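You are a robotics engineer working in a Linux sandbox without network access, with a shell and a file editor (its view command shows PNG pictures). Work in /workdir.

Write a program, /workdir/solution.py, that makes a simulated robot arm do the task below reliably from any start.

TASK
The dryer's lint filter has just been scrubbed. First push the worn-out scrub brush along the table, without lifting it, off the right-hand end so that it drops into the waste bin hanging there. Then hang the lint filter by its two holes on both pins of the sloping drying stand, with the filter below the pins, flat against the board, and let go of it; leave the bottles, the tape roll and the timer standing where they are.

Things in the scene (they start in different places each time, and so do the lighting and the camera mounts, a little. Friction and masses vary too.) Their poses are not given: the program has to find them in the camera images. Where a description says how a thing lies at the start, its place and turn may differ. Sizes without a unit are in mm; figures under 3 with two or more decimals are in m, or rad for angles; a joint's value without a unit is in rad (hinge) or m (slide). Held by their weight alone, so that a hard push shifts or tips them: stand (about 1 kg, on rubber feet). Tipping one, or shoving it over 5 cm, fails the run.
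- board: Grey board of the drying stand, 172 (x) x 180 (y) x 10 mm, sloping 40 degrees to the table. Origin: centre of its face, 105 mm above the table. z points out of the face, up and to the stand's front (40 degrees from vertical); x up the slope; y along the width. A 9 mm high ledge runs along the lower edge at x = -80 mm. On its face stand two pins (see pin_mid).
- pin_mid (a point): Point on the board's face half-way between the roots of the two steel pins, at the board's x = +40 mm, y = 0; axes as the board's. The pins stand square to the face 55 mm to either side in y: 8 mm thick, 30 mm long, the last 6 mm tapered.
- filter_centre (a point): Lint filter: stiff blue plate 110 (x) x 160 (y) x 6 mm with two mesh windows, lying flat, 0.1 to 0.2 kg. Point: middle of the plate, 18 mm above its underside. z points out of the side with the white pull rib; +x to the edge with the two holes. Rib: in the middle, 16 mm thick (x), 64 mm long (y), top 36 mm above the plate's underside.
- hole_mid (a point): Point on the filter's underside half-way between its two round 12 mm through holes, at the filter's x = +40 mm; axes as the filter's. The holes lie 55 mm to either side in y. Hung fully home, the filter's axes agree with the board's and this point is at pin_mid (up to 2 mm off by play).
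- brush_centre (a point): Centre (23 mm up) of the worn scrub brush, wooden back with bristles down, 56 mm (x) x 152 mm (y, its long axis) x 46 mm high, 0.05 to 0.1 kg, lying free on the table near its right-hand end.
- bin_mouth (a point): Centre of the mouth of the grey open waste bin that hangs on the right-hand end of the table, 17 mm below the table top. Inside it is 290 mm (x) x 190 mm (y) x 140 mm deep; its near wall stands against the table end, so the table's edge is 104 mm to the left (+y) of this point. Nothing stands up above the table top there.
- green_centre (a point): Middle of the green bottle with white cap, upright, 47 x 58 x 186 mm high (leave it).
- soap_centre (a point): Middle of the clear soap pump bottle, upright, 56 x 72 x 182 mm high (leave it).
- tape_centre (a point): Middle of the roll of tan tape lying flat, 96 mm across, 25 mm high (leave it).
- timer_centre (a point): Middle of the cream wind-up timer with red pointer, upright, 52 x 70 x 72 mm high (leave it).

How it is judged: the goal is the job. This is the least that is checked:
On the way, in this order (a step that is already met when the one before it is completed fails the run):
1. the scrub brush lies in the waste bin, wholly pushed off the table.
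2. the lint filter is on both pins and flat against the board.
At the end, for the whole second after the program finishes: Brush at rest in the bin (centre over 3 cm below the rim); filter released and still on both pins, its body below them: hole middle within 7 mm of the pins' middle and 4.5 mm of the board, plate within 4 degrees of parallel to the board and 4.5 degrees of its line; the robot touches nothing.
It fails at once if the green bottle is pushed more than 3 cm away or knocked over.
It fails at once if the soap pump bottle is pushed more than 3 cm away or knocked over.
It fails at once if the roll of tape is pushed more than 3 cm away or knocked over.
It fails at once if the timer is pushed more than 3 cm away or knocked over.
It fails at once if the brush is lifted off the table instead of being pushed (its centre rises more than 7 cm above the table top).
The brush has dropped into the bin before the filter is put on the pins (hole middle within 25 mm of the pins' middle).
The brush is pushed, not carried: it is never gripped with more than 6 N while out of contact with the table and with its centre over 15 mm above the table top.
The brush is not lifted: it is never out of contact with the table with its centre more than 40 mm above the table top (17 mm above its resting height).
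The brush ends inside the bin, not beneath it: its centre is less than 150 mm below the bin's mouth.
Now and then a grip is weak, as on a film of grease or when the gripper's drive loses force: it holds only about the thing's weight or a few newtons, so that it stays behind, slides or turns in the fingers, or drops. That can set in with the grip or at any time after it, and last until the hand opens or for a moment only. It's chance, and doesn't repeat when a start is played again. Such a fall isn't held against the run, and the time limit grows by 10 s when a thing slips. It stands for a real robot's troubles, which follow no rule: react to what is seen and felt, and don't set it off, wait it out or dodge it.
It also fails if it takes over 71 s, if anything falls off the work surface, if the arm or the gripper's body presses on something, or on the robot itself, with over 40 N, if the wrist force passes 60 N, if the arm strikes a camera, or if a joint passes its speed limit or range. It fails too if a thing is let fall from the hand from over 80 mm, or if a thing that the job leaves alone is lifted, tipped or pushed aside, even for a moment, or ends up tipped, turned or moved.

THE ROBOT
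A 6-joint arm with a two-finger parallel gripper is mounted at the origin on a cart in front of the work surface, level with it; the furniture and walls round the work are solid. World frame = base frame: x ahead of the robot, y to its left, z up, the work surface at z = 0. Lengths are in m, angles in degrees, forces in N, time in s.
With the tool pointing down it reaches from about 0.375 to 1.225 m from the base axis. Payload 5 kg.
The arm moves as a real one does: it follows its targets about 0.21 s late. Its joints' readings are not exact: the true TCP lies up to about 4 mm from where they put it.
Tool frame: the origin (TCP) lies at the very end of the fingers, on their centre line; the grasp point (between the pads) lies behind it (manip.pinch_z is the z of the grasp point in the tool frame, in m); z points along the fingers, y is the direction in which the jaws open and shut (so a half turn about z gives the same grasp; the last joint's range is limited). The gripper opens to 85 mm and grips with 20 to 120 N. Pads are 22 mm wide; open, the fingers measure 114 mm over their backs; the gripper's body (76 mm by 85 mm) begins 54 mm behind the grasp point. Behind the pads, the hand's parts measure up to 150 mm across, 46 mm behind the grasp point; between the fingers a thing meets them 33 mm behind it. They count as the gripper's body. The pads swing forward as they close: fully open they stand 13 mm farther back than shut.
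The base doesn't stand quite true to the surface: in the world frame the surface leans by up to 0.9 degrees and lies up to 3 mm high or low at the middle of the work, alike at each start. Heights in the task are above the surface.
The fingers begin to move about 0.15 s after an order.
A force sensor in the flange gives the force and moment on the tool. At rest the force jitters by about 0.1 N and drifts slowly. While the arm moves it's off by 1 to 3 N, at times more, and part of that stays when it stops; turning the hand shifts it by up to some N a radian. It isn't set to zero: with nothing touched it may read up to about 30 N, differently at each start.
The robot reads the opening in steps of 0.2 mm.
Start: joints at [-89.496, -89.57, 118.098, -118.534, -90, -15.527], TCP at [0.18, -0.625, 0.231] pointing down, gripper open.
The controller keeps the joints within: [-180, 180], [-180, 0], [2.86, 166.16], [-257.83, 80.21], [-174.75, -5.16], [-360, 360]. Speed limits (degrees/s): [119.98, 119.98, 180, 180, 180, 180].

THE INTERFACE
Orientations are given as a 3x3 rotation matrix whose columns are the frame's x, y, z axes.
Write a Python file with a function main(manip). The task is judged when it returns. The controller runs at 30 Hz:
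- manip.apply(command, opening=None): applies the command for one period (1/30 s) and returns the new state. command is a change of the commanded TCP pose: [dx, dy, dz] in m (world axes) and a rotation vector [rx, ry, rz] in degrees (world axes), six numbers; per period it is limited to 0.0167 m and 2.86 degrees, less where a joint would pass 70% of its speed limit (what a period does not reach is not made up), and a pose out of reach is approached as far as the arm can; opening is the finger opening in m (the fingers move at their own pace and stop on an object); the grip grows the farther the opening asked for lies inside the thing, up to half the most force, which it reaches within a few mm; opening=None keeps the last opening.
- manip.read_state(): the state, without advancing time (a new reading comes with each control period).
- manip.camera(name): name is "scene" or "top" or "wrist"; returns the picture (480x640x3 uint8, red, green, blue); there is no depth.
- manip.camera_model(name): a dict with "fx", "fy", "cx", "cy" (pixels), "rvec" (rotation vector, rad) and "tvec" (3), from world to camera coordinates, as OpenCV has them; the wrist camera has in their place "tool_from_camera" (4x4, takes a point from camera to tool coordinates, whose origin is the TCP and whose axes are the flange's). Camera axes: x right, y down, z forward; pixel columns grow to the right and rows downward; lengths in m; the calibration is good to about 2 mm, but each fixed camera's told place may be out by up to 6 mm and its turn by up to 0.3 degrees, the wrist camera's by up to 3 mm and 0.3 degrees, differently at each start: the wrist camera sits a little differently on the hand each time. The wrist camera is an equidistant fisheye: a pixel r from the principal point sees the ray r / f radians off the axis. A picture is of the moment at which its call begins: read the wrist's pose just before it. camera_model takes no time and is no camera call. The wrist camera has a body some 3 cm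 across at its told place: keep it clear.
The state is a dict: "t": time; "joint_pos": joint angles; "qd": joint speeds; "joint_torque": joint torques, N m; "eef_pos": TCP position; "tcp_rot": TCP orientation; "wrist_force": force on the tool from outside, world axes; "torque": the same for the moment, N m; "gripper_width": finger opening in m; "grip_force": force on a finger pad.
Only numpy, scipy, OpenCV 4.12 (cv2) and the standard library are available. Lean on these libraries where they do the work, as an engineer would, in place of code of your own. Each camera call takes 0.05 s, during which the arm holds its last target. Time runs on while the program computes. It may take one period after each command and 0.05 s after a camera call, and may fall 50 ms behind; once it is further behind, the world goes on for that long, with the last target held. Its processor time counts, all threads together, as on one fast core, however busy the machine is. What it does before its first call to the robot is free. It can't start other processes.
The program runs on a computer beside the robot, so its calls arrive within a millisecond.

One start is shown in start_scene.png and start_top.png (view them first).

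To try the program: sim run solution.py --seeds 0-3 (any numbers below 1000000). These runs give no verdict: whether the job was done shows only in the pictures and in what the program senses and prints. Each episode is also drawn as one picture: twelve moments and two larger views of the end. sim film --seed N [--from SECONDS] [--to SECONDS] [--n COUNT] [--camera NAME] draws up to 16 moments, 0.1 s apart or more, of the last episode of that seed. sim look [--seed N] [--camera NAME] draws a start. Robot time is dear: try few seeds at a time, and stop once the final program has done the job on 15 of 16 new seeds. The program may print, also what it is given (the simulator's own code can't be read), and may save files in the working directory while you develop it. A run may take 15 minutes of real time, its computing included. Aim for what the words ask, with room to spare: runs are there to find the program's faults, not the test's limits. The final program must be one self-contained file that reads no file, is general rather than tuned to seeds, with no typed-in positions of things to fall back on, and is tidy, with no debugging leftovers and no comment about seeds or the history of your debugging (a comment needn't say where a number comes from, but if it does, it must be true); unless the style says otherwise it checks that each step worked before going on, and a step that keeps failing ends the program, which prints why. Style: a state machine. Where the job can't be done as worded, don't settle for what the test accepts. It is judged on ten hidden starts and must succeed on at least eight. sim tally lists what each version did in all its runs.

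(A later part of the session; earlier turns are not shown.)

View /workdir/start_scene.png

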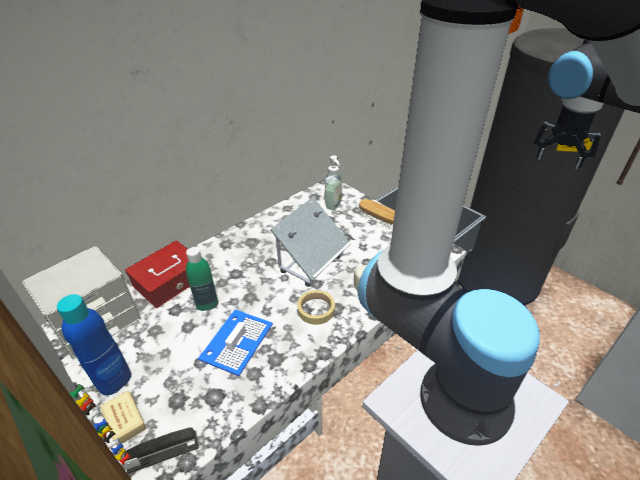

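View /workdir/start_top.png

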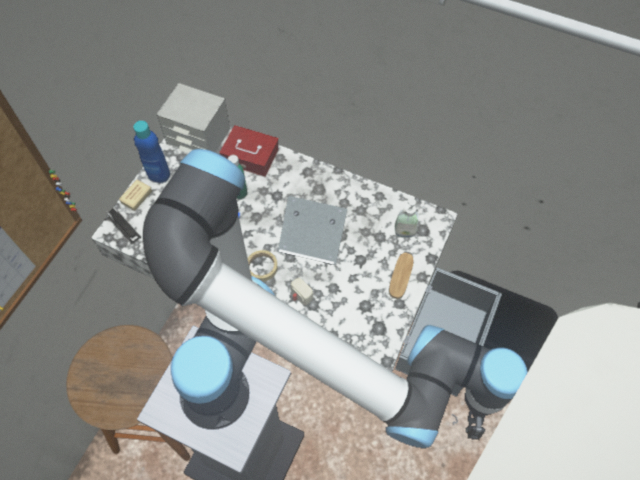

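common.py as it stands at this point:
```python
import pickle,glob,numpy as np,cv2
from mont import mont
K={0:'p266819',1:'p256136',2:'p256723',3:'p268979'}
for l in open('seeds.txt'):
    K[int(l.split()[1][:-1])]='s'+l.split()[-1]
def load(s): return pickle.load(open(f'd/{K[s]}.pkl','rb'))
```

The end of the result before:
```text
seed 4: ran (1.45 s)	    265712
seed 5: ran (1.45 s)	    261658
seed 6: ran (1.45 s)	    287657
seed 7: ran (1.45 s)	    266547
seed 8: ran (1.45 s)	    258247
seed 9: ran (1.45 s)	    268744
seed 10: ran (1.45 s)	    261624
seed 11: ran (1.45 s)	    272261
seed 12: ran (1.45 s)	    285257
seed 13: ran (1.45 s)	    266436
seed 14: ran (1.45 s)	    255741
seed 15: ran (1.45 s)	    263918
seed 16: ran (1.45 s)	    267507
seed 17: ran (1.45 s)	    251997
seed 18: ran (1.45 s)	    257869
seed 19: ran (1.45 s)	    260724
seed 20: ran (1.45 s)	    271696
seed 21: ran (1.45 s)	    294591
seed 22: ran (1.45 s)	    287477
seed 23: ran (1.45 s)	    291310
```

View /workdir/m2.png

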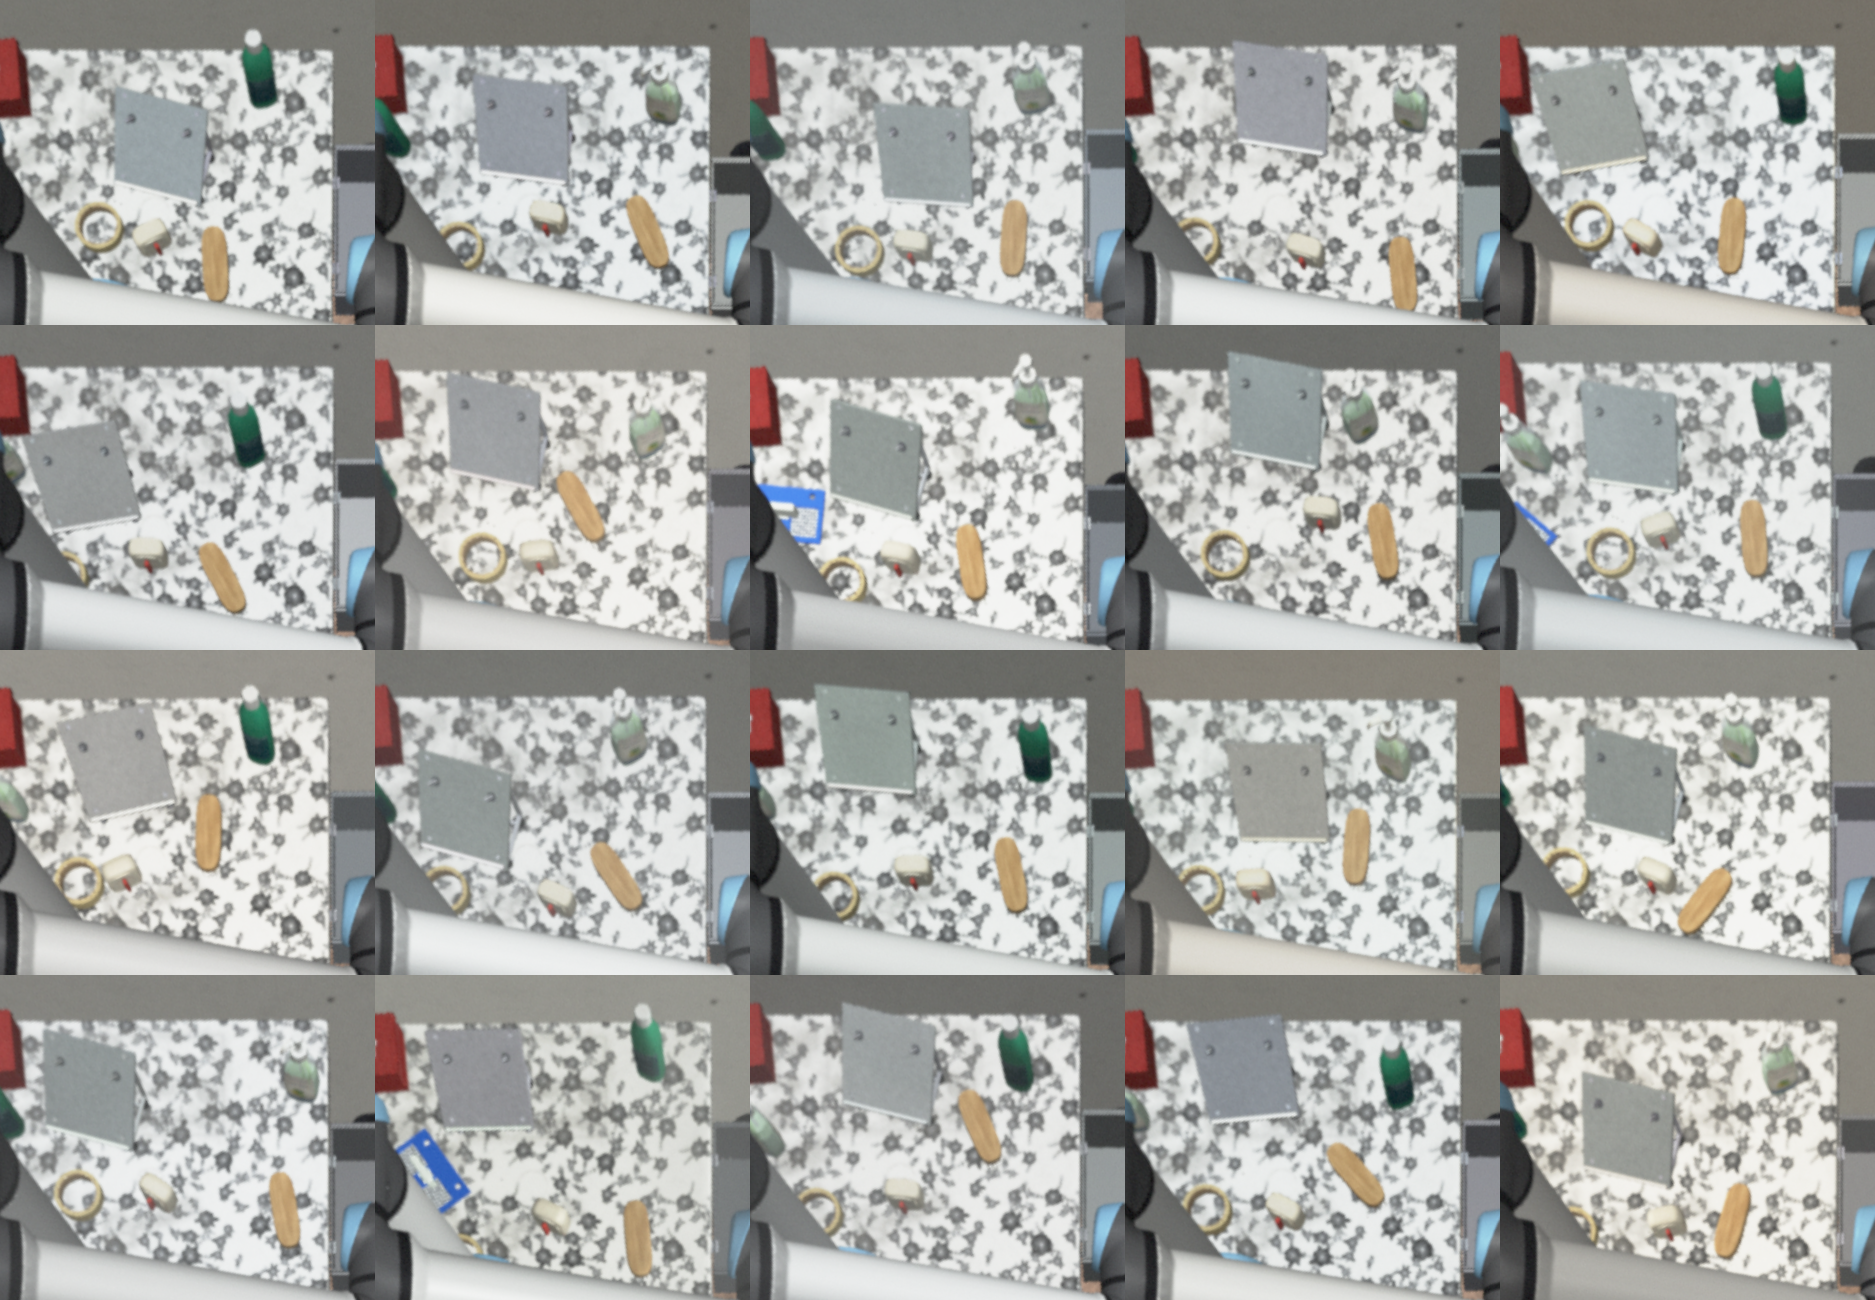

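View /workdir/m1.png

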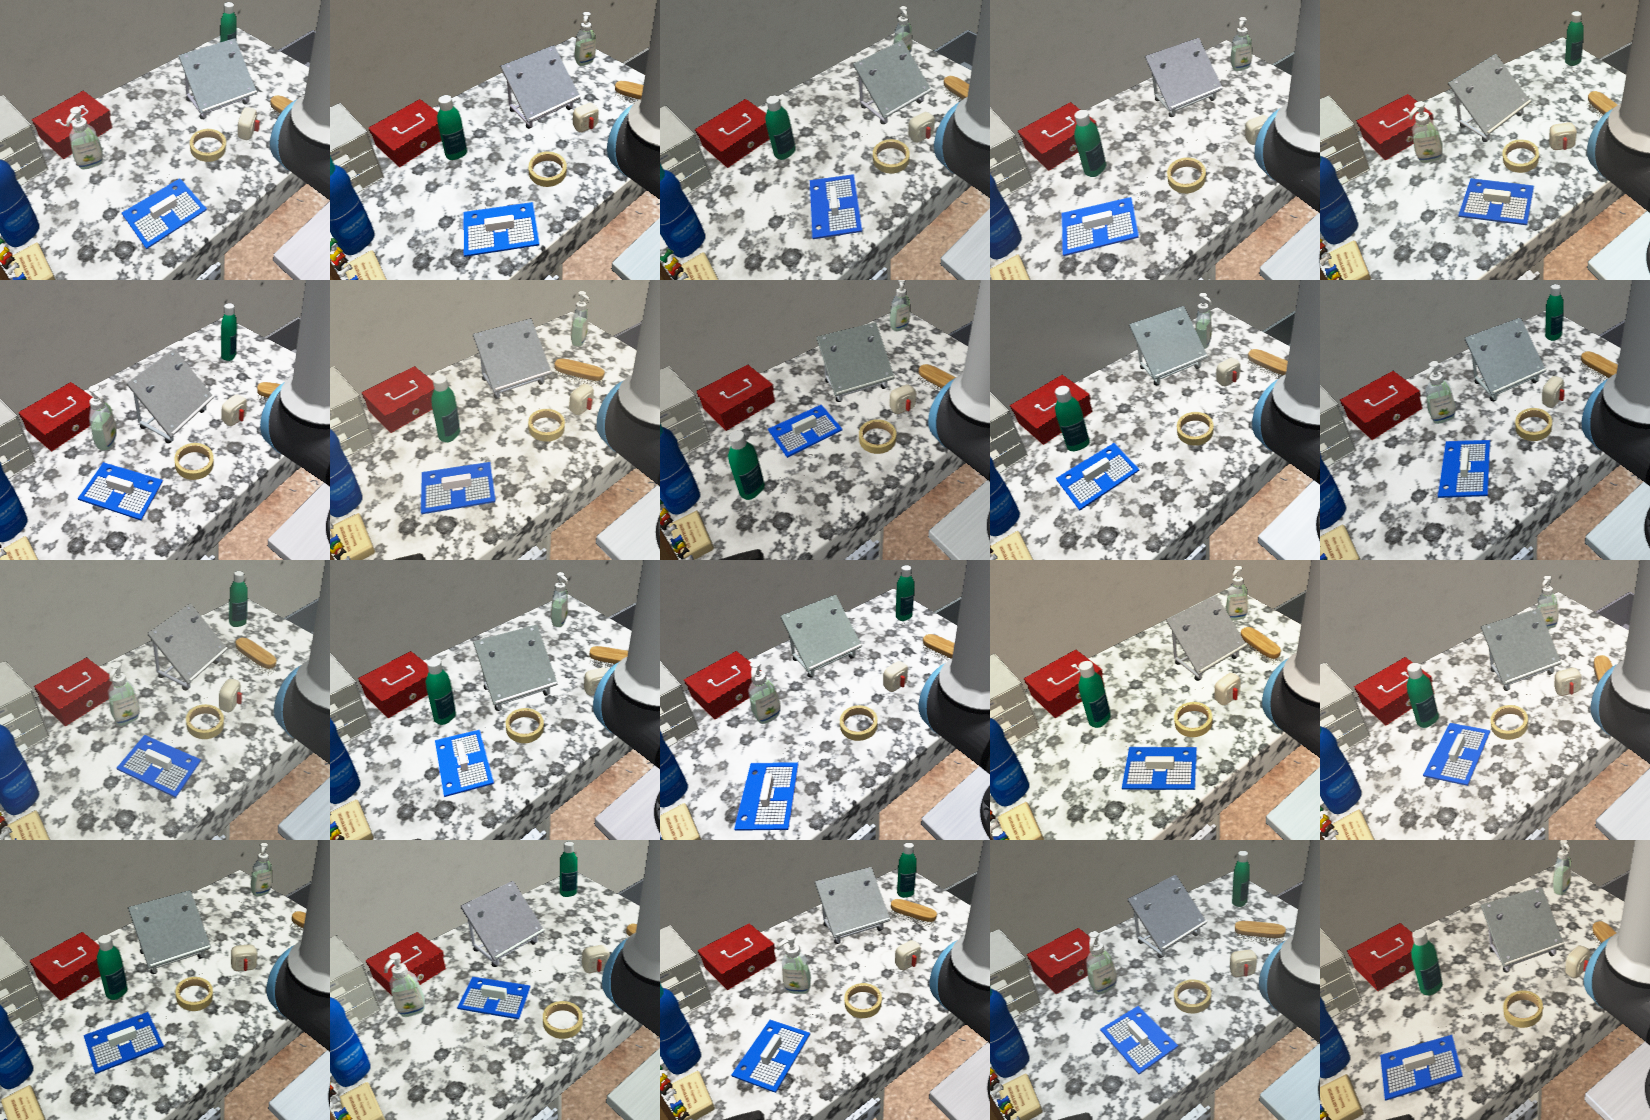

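```bash
cd /workdir; cat > t1.py <<'E'
from common import *
def chroma(im):
    f=cv2.GaussianBlur(im.astype('f'),(0,0),1.0)
    g=f.mean(2); sat=(f.max(2)-f.min(2))/(g+1)
    m=(g>np.percentile(g,85))&(sat<.2)
    w=np.median(f[m]/g[m][:,None],0)
    f=f/w; g=f.mean(2,keepdims=True)
    return np.clip(128+(f-g)/(g+20)*900,0,255).astype('u1')[...,::-1]
o=[]
for s in range(4):
    L=load(s); im=L[2]['wrist'][0]; o+=[im[...,::-1],chroma(im)]
cv2.imwrite('m1.png',mont(o,4)[:,:,:])
cv2.imwrite('m2.png',mont([cv2.resize(chroma(load(s)[0]['top'][0])[150:340,240:470],None,fx=1.5,fy=1.5) for s in range(4,24)],5))
E
python3 t1.py
```

View /workdir/m1.png

View /workdir/m2.png

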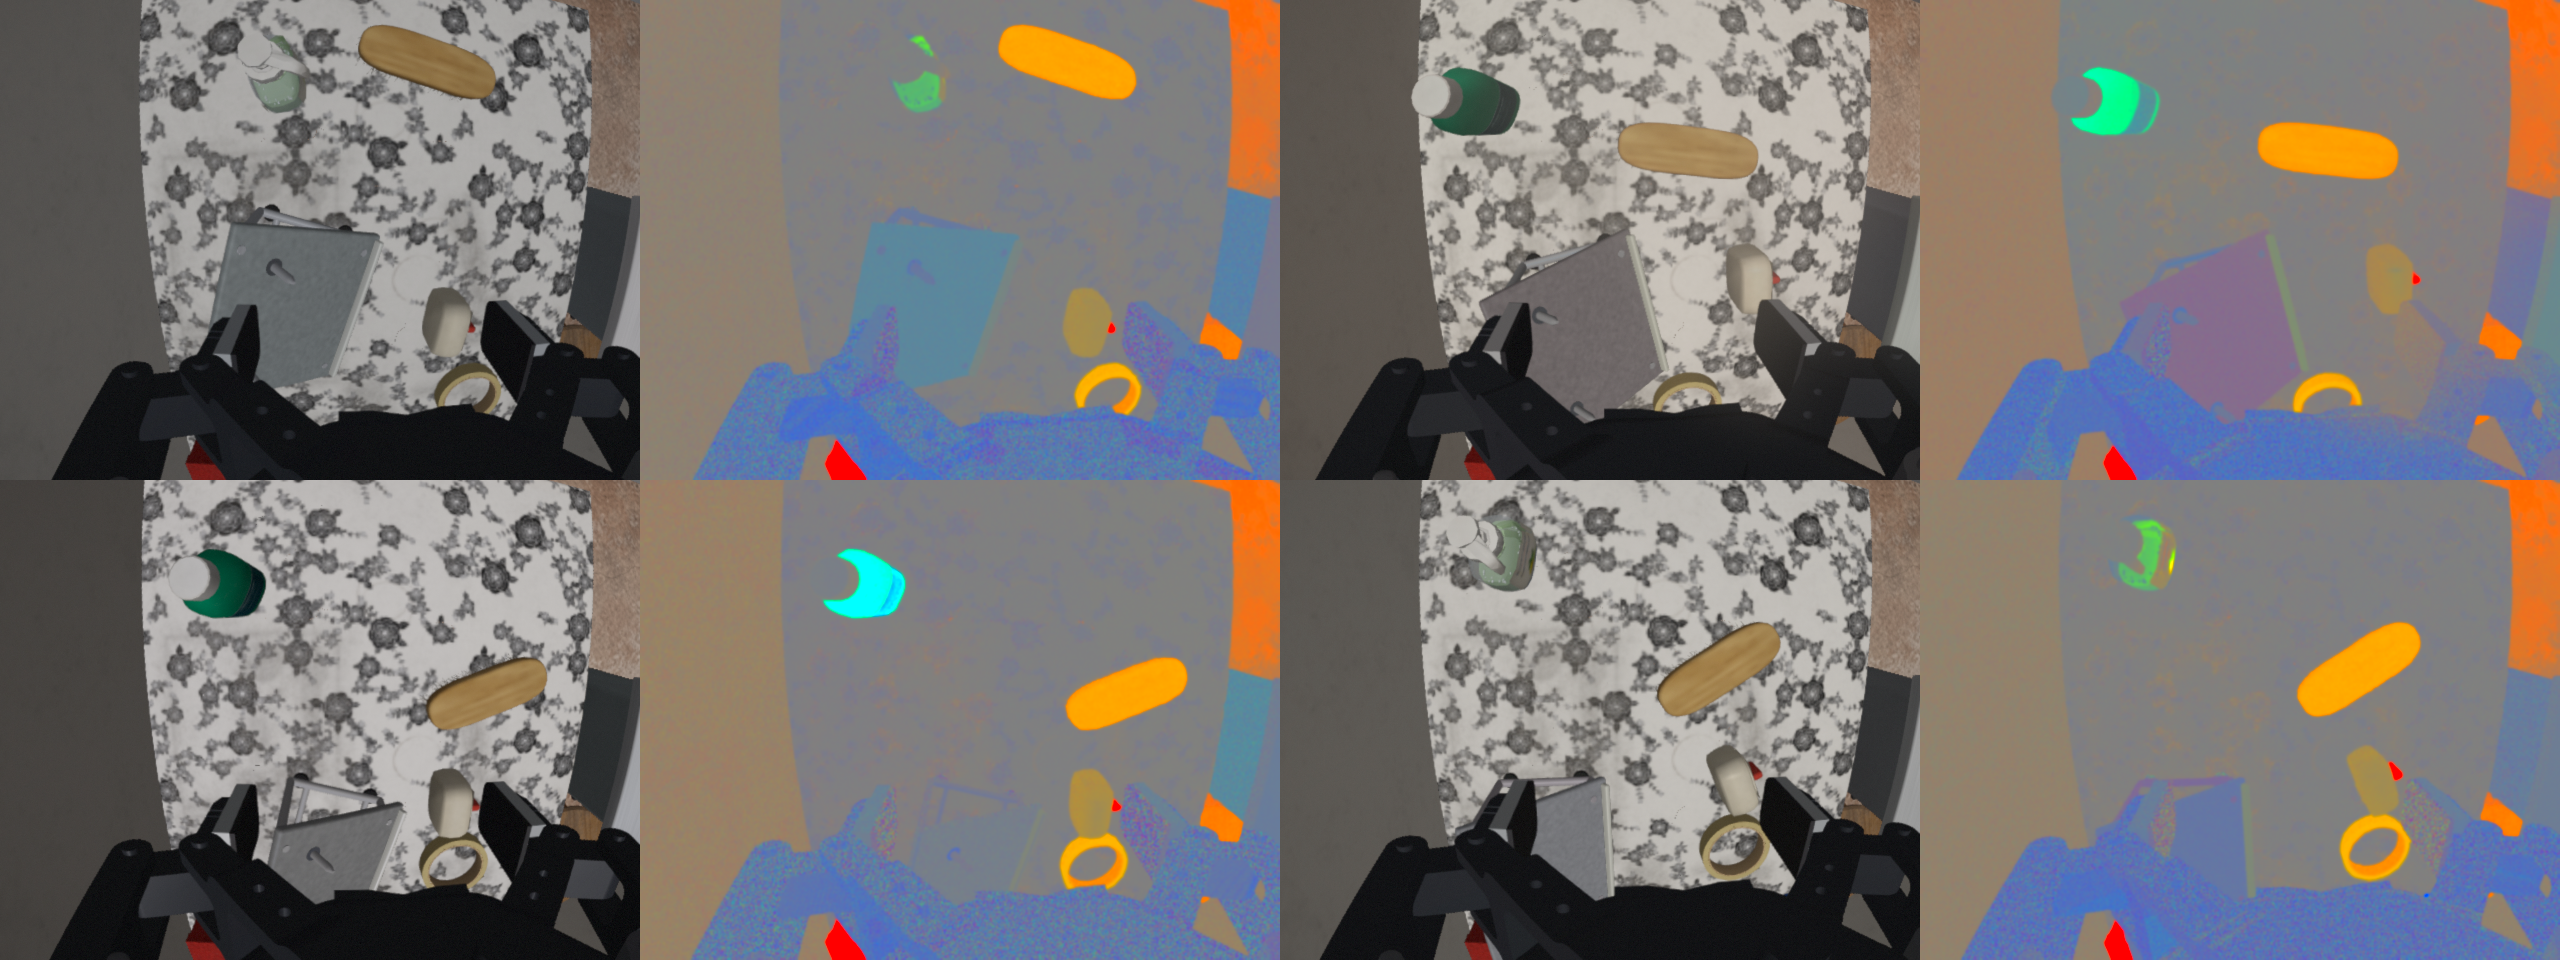

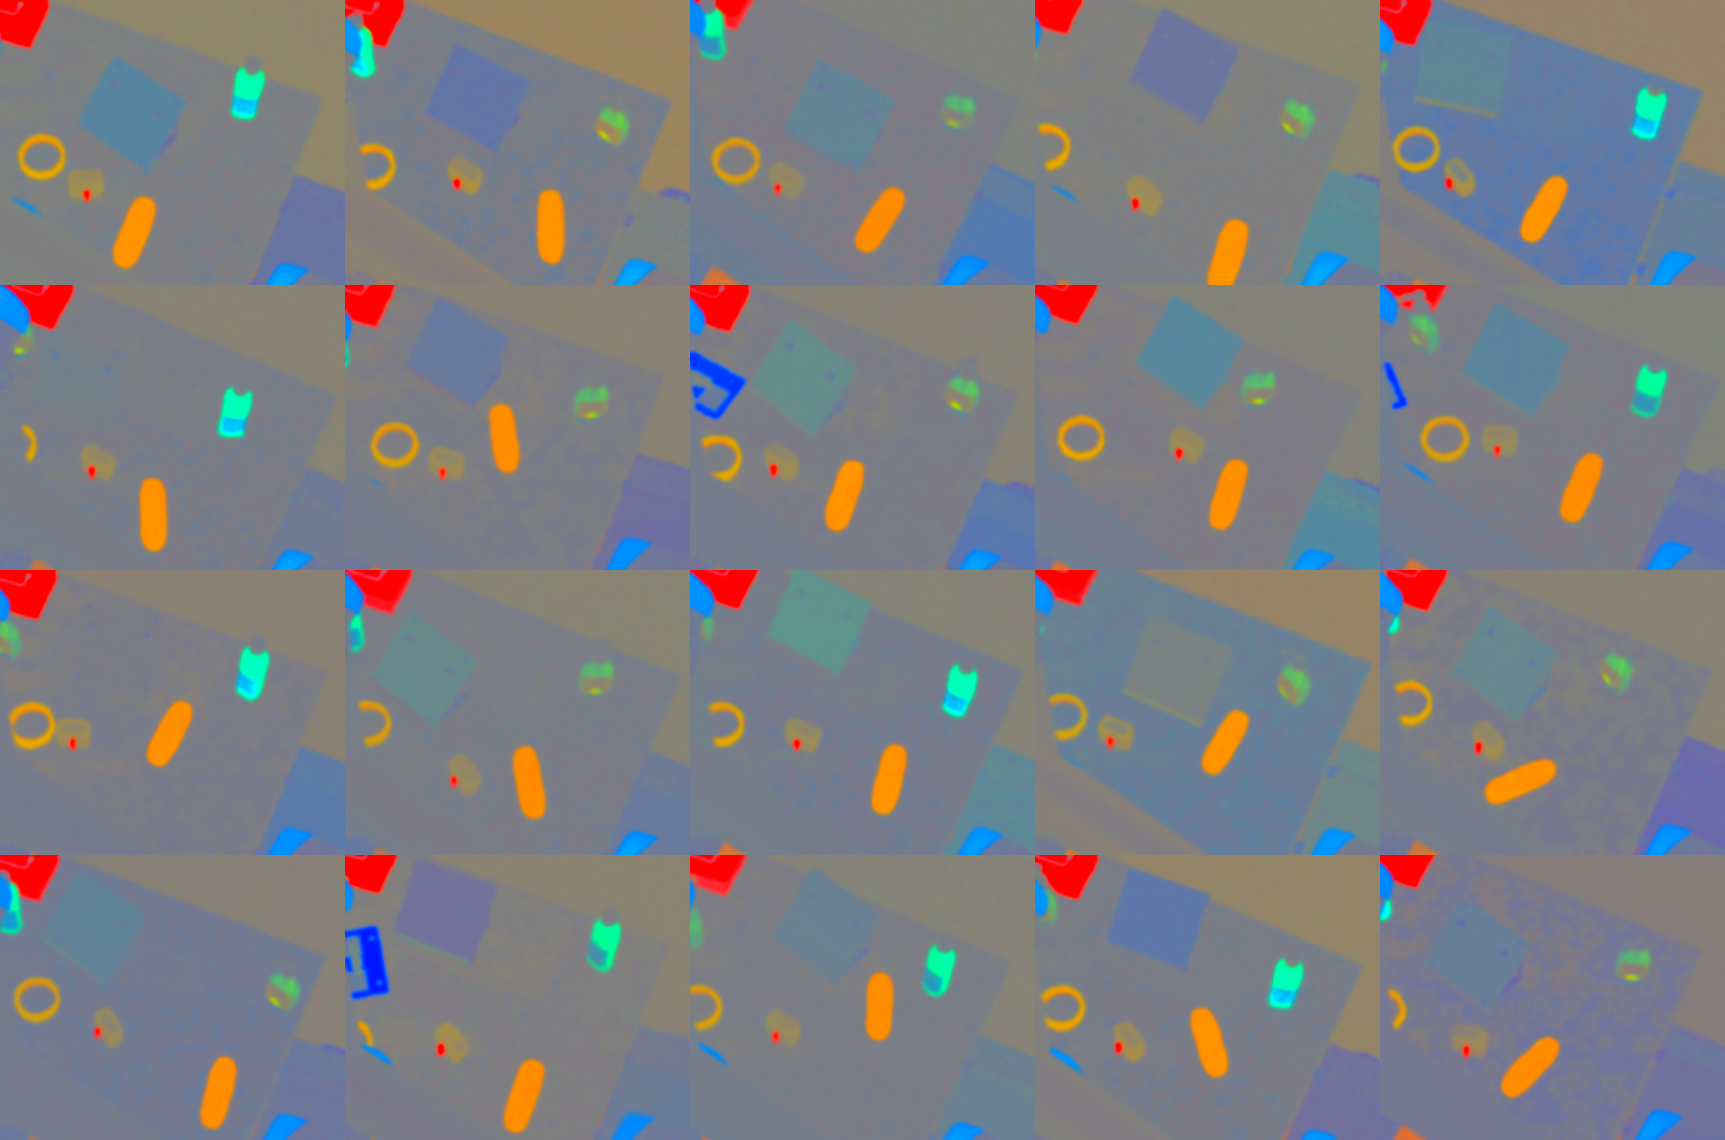

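```bash
cd /workdir; cat > base.py <<'E'
import cv2
import numpy as np
from scipy.optimize import least_squares
from scipy.spatial import cKDTree
from scipy.spatial.transform import Rotation

cv2.setNumThreads(1)
RATE = 30

def pose(rot=np.eye(3), pos=(0, 0, 0)):
    out = np.eye(4)
    out[:3, :3], out[:3, 3] = rot, pos
    return out
def shift(x=0.0, y=0.0, z=0.0):
    return pose(pos=(x, y, z))
def turn(axis, degrees):
    return pose(Rotation.from_euler(axis, degrees, degrees=True).as_matrix())
def carry(frame, points):
    return np.asarray(points) @ frame[:3, :3].T + frame[:3, 3]
inv=np.linalg.inv
def hand_down(x,y,z,yaw=-90):
    return shift(x,y,z)@turn('z',yaw)@turn('x',180)
def board_pose(x,y,yaw):
    return shift(x,y,.105)@turn('z',yaw)@turn('y',-40)
FILTER_FROM_TOOL = pose([[0,-1,0],[-1,0,0],[0,0,-1]],(0,0,0.012))

class View:
    def __init__(self, image, model, tool=None):
        self.rgb = image.astype(np.float32)
        self.focal = np.array([model["fx"], model["fy"]])
        self.centre = np.array([model["cx"], model["cy"]])
        self.fisheye = "tool_from_camera" in model
        if self.fisheye:
            self.frame = tool @ model["tool_from_camera"]
        else:
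            self.frame = inv(pose(cv2.Rodrigues(model["rvec"])[0], model["tvec"]))
        self.from_world = inv(self.frame)
        self.eye = self.frame[:3, 3]
    def project(self, points):
        p = carry(self.from_world, points)
        if self.fisheye:
            r = np.hypot(p[..., 0], p[..., 1]) + 1e-12
            scale = np.arctan2(r, p[..., 2]) / r
        else:
            scale = 1 / np.maximum(p[..., 2], 1e-3)
        return p[..., :2] * scale[..., None] * self.focal + self.centre
    def rays(self, pixels):
        q = (np.asarray(pixels) - self.centre) / self.focal
        r = np.linalg.norm(q, axis=-1, keepdims=True) + 1e-12
        depth = r / np.tan(r) if self.fisheye else np.ones_like(r)
        return np.concatenate([q, depth], -1) @ self.frame[:3, :3].T
    def on_level(self, pixels, z):
        d = self.rays(pixels)
        return self.eye + d * (z - self.eye[2]) / d[..., 2:]
    def sample(self, image, points):
        return pick(image, self.project(points))
def pick(image, pixels):
    return cv2.remap(image, pixels.astype(np.float32), None, cv2.INTER_LINEAR)
def grid(xs, ys, z):
    x, y = np.meshgrid(xs, ys, indexing='ij')
    return np.stack([x, y, np.full_like(x, z)], -1)
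def rect_edge(hx, hy, step):
    pts, normals = [], []
    for axis, (across, along) in enumerate([(hx, hy), (hy, hx)]):
        n = int(2 * along / step)
        t = (np.arange(n) + .5) / n * 2 * along - along
        for sign in (1, -1):
            p, d = np.zeros((n, 3)), np.zeros((n, 3))
            p[:, axis], p[:, 1 - axis], d[:, axis] = sign * across, t, sign
            pts.append(p); normals.append(d)
    return np.vstack(pts), np.vstack(normals)

def find_board(views):
    spots = grid(np.arange(.3, 1.0, .006), np.arange(-.5, .6, .006), .105)
    ok = np.ones(spots.shape[:2], bool)
    greys=[]
    for v in views:
        grey = v.rgb.mean(2); greys.append(grey)
        flat = v.sample(grey, spots)
        mean = cv2.blur(flat, (7, 7))
        spread = np.sqrt(np.maximum(cv2.blur(flat**2, (7, 7)) - mean**2, 0))
        ok &= (spread < .06 * mean) & (mean > 50)
    spots = spots[ok]
    edge, out = rect_edge(.086, .09, .02)
    keep=out[:,0]>-.5
    probes = np.vstack([edge - out * np.where(keep,.007,.022)[:,None], edge + out * .007])
    best = (-np.inf, None)
    for yaw in range(-60, 61, 5):
        pts = spots[:, None] + probes @ board_pose(0, 0, yaw)[:3, :3].T
        score = 0
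        for v, grey in zip(views, greys):
            g = v.sample(grey, pts)
            inner, outer = np.split(g, 2, 1)
            level = np.median(inner, 1, keepdims=True)
            unlike = lambda a: np.minimum(np.abs(a - level) / (.2 * level + 1), 1).mean(1)
            score = score + (unlike(outer) - 1.5*unlike(inner)) / len(views)
        i = score.argmax()
        if score[i] > best[0]:
            best = score[i], (*spots[i, :2], yaw)
    return best+(len(spots),)
E
cat >> common.py <<'E'
def mkview(d,n,B):
    im,m,s=d[n]; return B.View(im,m,B.pose(s['tcp_rot'],s['eef_pos']))
def draw(v,pts,im=None,sc=1,col=(0,0,255)):
    if im is None: im=cv2.resize(np.clip(v.rgb[...,::-1],0,255).astype('u1'),None,fx=sc,fy=sc,interpolation=cv2.INTER_CUBIC)
    for p in v.project(pts).reshape(-1,2): cv2.circle(im,tuple(np.round(((p+.5)*sc-.5)*16).astype(int)),8,col,-1,cv2.LINE_AA,4)
    return im
E
cat > t2.py <<'E'
from common import *
import base as B,time
o=[]
for s in range(24):
    d=load(s)[0]; vs=[mkview(d,n,B) for n in ('top','scene')]
    t=time.time(); r=B.find_board(vs); print(s,np.round(r[0],2),np.round(r[1],3),r[2],round(time.time()-t,2))
    o.append(draw(vs[0],B.carry(B.board_pose(*r[1]),B.rect_edge(.086,.09,.01)[0]),sc=2)[320:580,480:780])
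cv2.imwrite('m1.png',mont(o,6))
E
python3 t2.py
```

View /workdir/m1.png

```text
0 0.53 [  0.642  -0.05  -15.   ] 6636 3.47
1 0.62 [ 6.3e-01 -1.4e-02  1.5e+01] 6688 2.61
2 0.55 [  0.624   0.058 -15.   ] 6567 2.63
3 0.68 [0.678 0.046 5.   ] 6373 2.52
4 0.73 [  0.576  -0.08  -15.   ] 6647 2.57
5 0.69 [ 0.606 -0.056 -5.   ] 6601 2.72
6 0.65 [ 0.564 -0.11  -5.   ] 6588 2.81
7 0.65 [  0.66   -0.074 -10.   ] 6623 3.06
8 0.73 [ 0.63   0.052 10.   ] 6555 2.85
9 0.66 [ 0.552  0.064 10.   ] 6465 2.91
10 0.56 [ 6.48e-01 -2.00e-03 -1.50e+01] 6789 2.57
11 0.5 [ 6.0e-01 -1.4e-02 -1.5e+01] 6845 2.79
12 0.64 [  0.684  -0.062 -10.   ] 6238 2.51
13 0.48 [  0.63   -0.032 -10.   ] 6264 2.37
14 0.62 [ 6.3e-01 -2.0e-03  1.0e+01] 6807 2.61
15 0.69 [  0.54    0.052 -15.   ] 6786 2.56
16 0.44 [ 0.678  0.016 -5.   ] 6682 2.58
17 0.6 [ 0.594 -0.068  0.   ] 6922 2.54
18 0.64 [  0.594  -0.026 -15.   ] 6759 2.48
19 0.63 [  0.624   0.052 -15.   ] 6747 3.6
20 0.51 [0.648 0.022 5.   ] 6705 3.62
21 0.55 [  0.678  -0.05  -15.   ] 6328 2.8
22 0.46 [ 6.78e-01 -2.00e-03  5.00e+00] 6710 3.66
23 0.51 [ 5.52e-01 -1.40e-02 -1.50e+01] 6637 3.56
```

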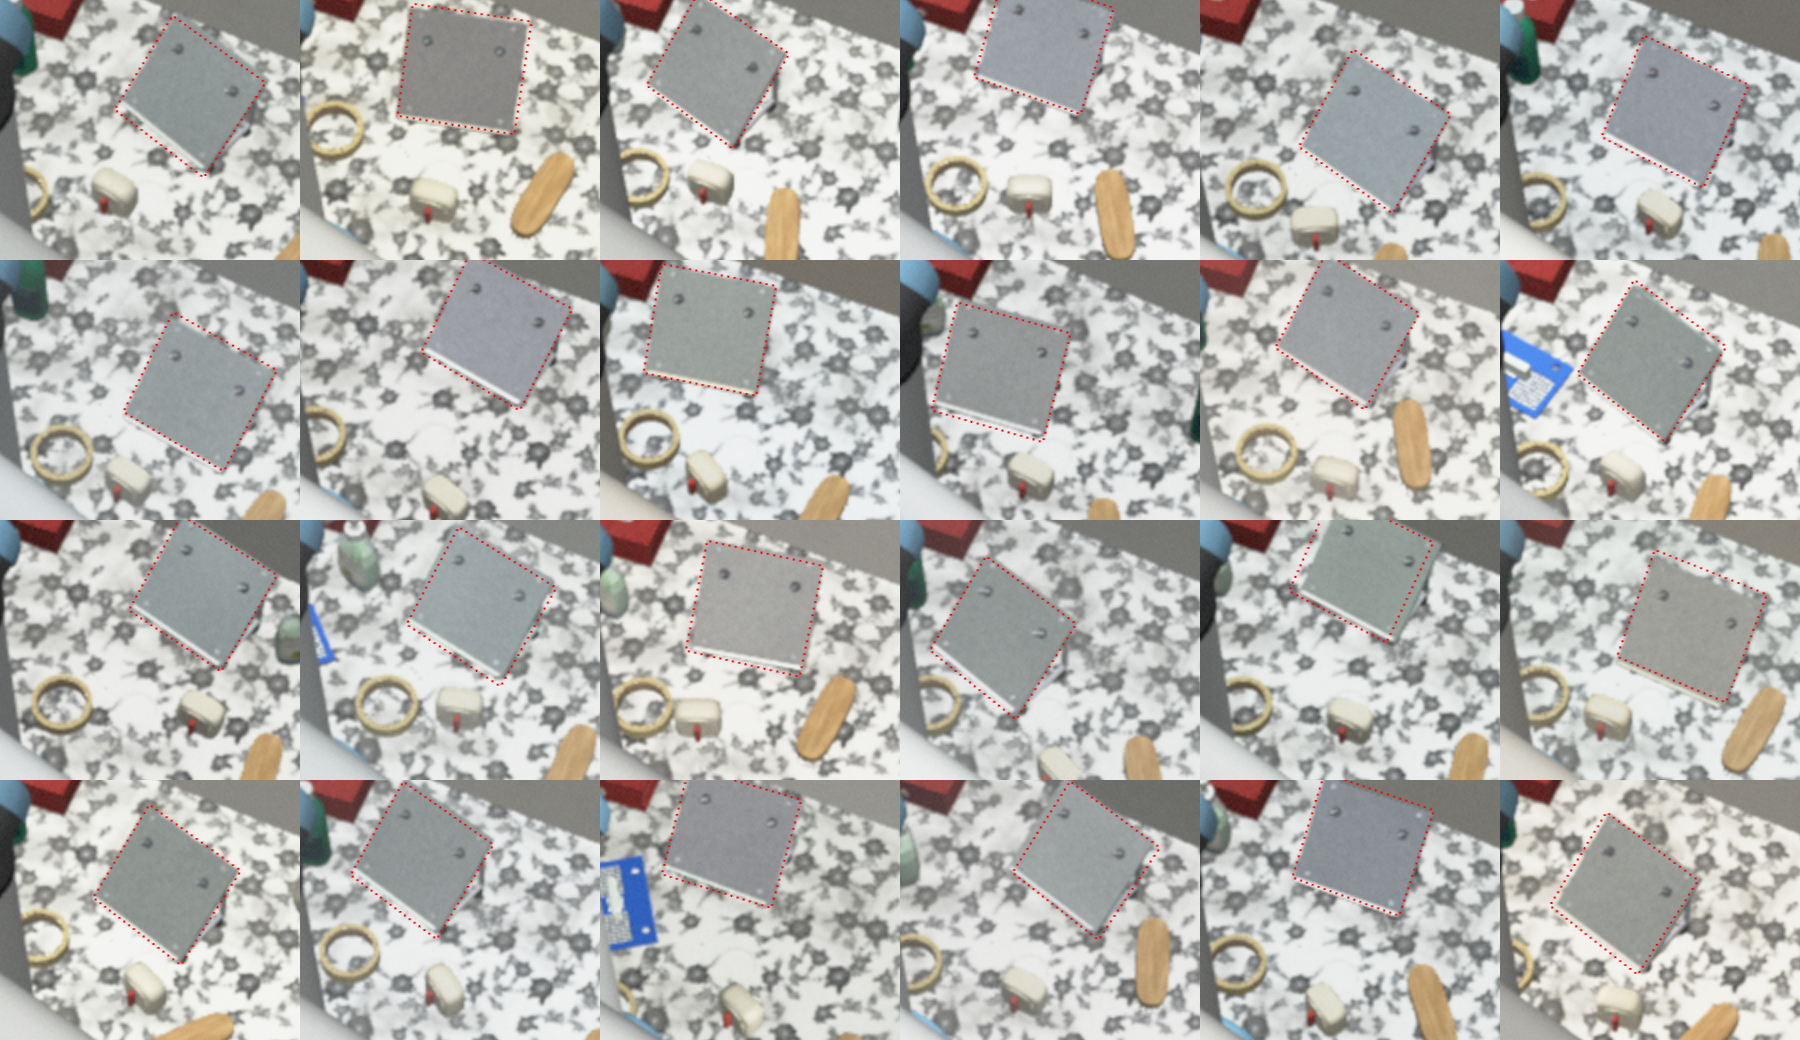

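```bash
cd /workdir; cat base.py > probe2.py; cat >> probe2.py <<'E'
import pickle
def find_filter(v):
    r,g,b=cv2.split(v.rgb)
    blue=((b-r)/(b+20)>.5).astype('f')
    G=grid(np.arange(.25,.85,.002),np.arange(-.2,.55,.002),.006)
    m=(v.sample(blue,G)>.5).astype('u1')
    n,lab=cv2.connectedComponents(m); best=None
    for i in range(1,n):
        p=G[lab==i][:,:2].astype('f')
        c,(w,h),a=cv2.minAreaRect(p)
        if w>h: w,h,a=h,w,a+90
        e=abs(w-.11)+abs(h-.16)
        if best is None or e<best[0]:
            if (p.mean(0)-c)@[np.cos(np.radians(a)),np.sin(np.radians(a))]<0: a+=180
            best=(e,c,a)
    print(best)
    return shift(*best[1])@turn('z',best[2])
def main(manip):
    log=[]
    def snap(names=('wrist',)):
        d={}
        for n in names:
            s=manip.read_state(); d[n]=(manip.camera(n),manip.camera_model(n),s)
        log.append(d); return [View(*d[n][:2],pose(s['tcp_rot'],s['eef_pos'])) for n in names]
    s=manip.read_state(); cur=[pose(s['tcp_rot'],s['eef_pos'])]
    def move(T,dur,op=None):
        n=int(dur*30); dp=T[:3,3]-cur[0][:3,3]; rv=Rotation.from_matrix(T[:3,:3]@cur[0][:3,:3].T).as_rotvec(degrees=True)
        u=np.linspace(0,1,n+1); u=np.diff(u*u*(3-2*u))
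        for k in u: manip.apply(np.r_[dp*k,rv*k],op)
        for i in range(15): s=manip.apply(np.zeros(6))
        print(np.round((s['eef_pos']-T[:3,3])*1000,2),np.round(s['joint_pos']),np.round(s['wrist_force'],1),s['gripper_width'],s['grip_force'])
        cur[0]=T
    top,scene=snap(('top','scene'))
    b=find_board([top,scene]); Bd=board_pose(*b[1]); F=find_filter(scene)
    move(hand_down(.5,-.3,.28),2)
    H=FILTER_FROM_TOOL
    move(Bd@shift(0,.02,.18)@H,1.6); snap()
    move(Bd@shift(0,.02,.10)@H,.8); snap()
    move(Bd@shift(0,0,.05)@H,.8); snap()
    move(Bd@shift(0,.02,.18)@H,.8)
    move(F@shift(z=.24)@H,2.2); snap()
    move(F@shift(z=.10)@H,.8,.05); snap()
    move(F@shift(z=.006)@H,1); snap()
    move(F@shift(z=.006)@H,.5,0.); snap()
    move(F@shift(z=.04)@H,.5); snap()
    move(F@shift(z=.22)@H,1)
    move(Bd@shift(0,0,.18)@H,2.2); snap()
    move(Bd@shift(-.04,0,.055)@H,1); snap()
    move(Bd@shift(0,0,.055)@H,.6); snap()
    key=int(abs(manip.camera_model('top')['tvec'][0])*1e6)
    pickle.dump((log,Bd,F),open(f'/workdir/d/c{key}.pkl','wb'))
E
sim run probe2.py --seeds 1,10 ; ls d/c*
```

```text
seed 1: ran (25.7 s, 0.95 s of it while the program computed)
  peaks (forces smoothed over 0.04 s; joint_speed as a share of its limit): {'wrist_N': 9.5, 'joint_speed': 0.42}
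  printed:
    (0.0033984142541885337, (0.45614367723464966, 0.26785504817962646), 22.135480880737305)
    [-0.11 -0.11 -0.02] [ -48.  -99.  121. -112.  -90.   42.] [ 0.2 -7.4 -3.2] 0.085481 0.0
    [-0.   -0.14  0.01] [ -45. -124.  151. -140.  -56.   37.] [-1.1 -8.2 -3. ] 0.085481 0.0
    [-0.09 -0.01  0.13] [ -37. -106.  152. -163.  -59.   45.] [-0.8 -7.5 -2.6] 0.085481 0.0
    [-0.08  0.03  0.06] [ -35.  -95.  151. -174.  -60.   47.] [-1.1 -7.6 -2.4] 0.085481 0.0
    [ 0.17 -0.02 -0.15] [ -45. -124.  151. -140.  -56.   37.] [-0.4 -7.5 -3. ] 0.085481 0.0
    [ 0.02 -0.09  0.  ] [  11. -103.  128. -114.  -90.   79.] [ 1.6 -7.6 -2.9] 0.085481 0.0
    [-0.02 -0.    0.22] [  11.  -93.  137. -133.  -90.   79.] [ 1.6 -6.7 -2.8] 0.049951 0.0
    [-0.01  0.    0.11] [  11.  -83.  141. -148.  -90.   79.] [ 1.1 -7.1 -3. ] 0.049951 0.0
    [0.32 0.09 0.25] [  11.  -83.  141. -148.  -90.   79.] [ 0.8 -6.8  2.1] 0.014212 60.95059633255005
    [-0.12 -0.02 -0.22] [  11.  -87.  139. -142.  -90.   79.] [ 1.5 -6.7 -5.2] 0.014212 60.06108283996582
    [-0.08 -0.01 -0.35] [  11. -102.  129. -117.  -90.   79.] [ 2.  -7.2 -5.7] 0.014212 60.06417274475098
    [-0.11  0.15 -0.22] [ -47. -122.  150. -140.  -55.   35.] [-0.9 -6.9 -4.5] 0.014212 60.10806977748871
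    [-0.17  0.05 -0.01] [ -39.  -96.  155. -175.  -58.   43.] [-1.  -7.2 -3.9] 0.014212 60.104416608810425
    [-0.2   0.04 -0.22] [ -36.  -96.  151. -173.  -60.   47.] [-1.4 -7.9 -4.4] 0.014212 60.10550916194916
seed 10: ran (25.7 s, 0.95 s of it while the program computed)
  peaks (forces smoothed over 0.04 s; joint_speed as a share of its limit): {'wrist_N': 8.41, 'joint_speed': 0.33}
  printed:
    (0.0041302546858787564, (0.43338119983673096, 0.3206268548965454), 331.55707931518555)
    [-0.11 -0.12 -0.  ] [ -48.  -99.  121. -112.  -90.   42.] [ 2.6 13.4  7.8] 0.085481 0.0
    [-0.01 -0.18  0.02] [ -13. -110.  149. -169.  -91.   92.] [ 3.5 13.1  7.1] 0.085481 0.0
    [-0.09  0.01  0.1 ] [ -13.  -96.  149. -183.  -91.   91.] [ 3.5 13.5  7.4] 0.085481 0.0
    [-0.05  0.05  0.07] [ -16.  -88.  148. -190.  -89.   89.] [ 3.5 13.5  7.9] 0.085481 0.0
    [ 0.17 -0.08 -0.1 ] [ -13. -110.  149. -169.  -91.   92.] [ 3.9 13.4  6.1] 0.085481 0.0
    [ 0.03 -0.08  0.01] [  18. -102.  127. -115.  -90.  136.] [ 3.6 13.1  7.7] 0.085481 0.0
    [-0.02 -0.01  0.24] [  18.  -92.  136. -133.  -90.  136.] [ 3.1 14.3  8.3] 0.049951 0.0
    [-0.01 -0.01  0.11] [  18.  -82.  140. -147.  -90.  136.] [ 3.  14.1  7.6] 0.049951 0.0
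    [0.33 0.12 0.27] [  18.  -82.  140. -147.  -90.  136.] [ 3.6 13.8 12. ] 0.014212 61.461442708969116
    [-0.1  -0.03 -0.2 ] [  18.  -86.  138. -142.  -90.  136.] [ 3.  13.6  5.5] 0.014212 60.72408199310303
    [-0.07 -0.03 -0.33] [  18. -101.  128. -117.  -90.  136.] [ 2.7 13.5  5.7] 0.014212 60.729886293411255
    [-0.15  0.1  -0.22] [ -16. -112.  150. -168.  -89.   89.] [ 3.6 13.5  5. ] 0.014212 60.77041983604431
    [-0.18  0.04 -0.02] [ -16.  -87.  152. -195.  -89.   89.] [ 3.6 13.4  5.6] 0.014212 60.76815605163574
    [-0.19  0.03 -0.23] [ -16.  -89.  148. -190.  -89.   89.] [ 3.4 13.3  5.1] 0.014212 60.767823457717896
seed 1 drawn, picture: /workdir/pics/film_27_1.png
seed 10 drawn, picture: /workdir/pics/film_27_10.png
2 run
d/c256136.pkl
d/c261624.pkl
```

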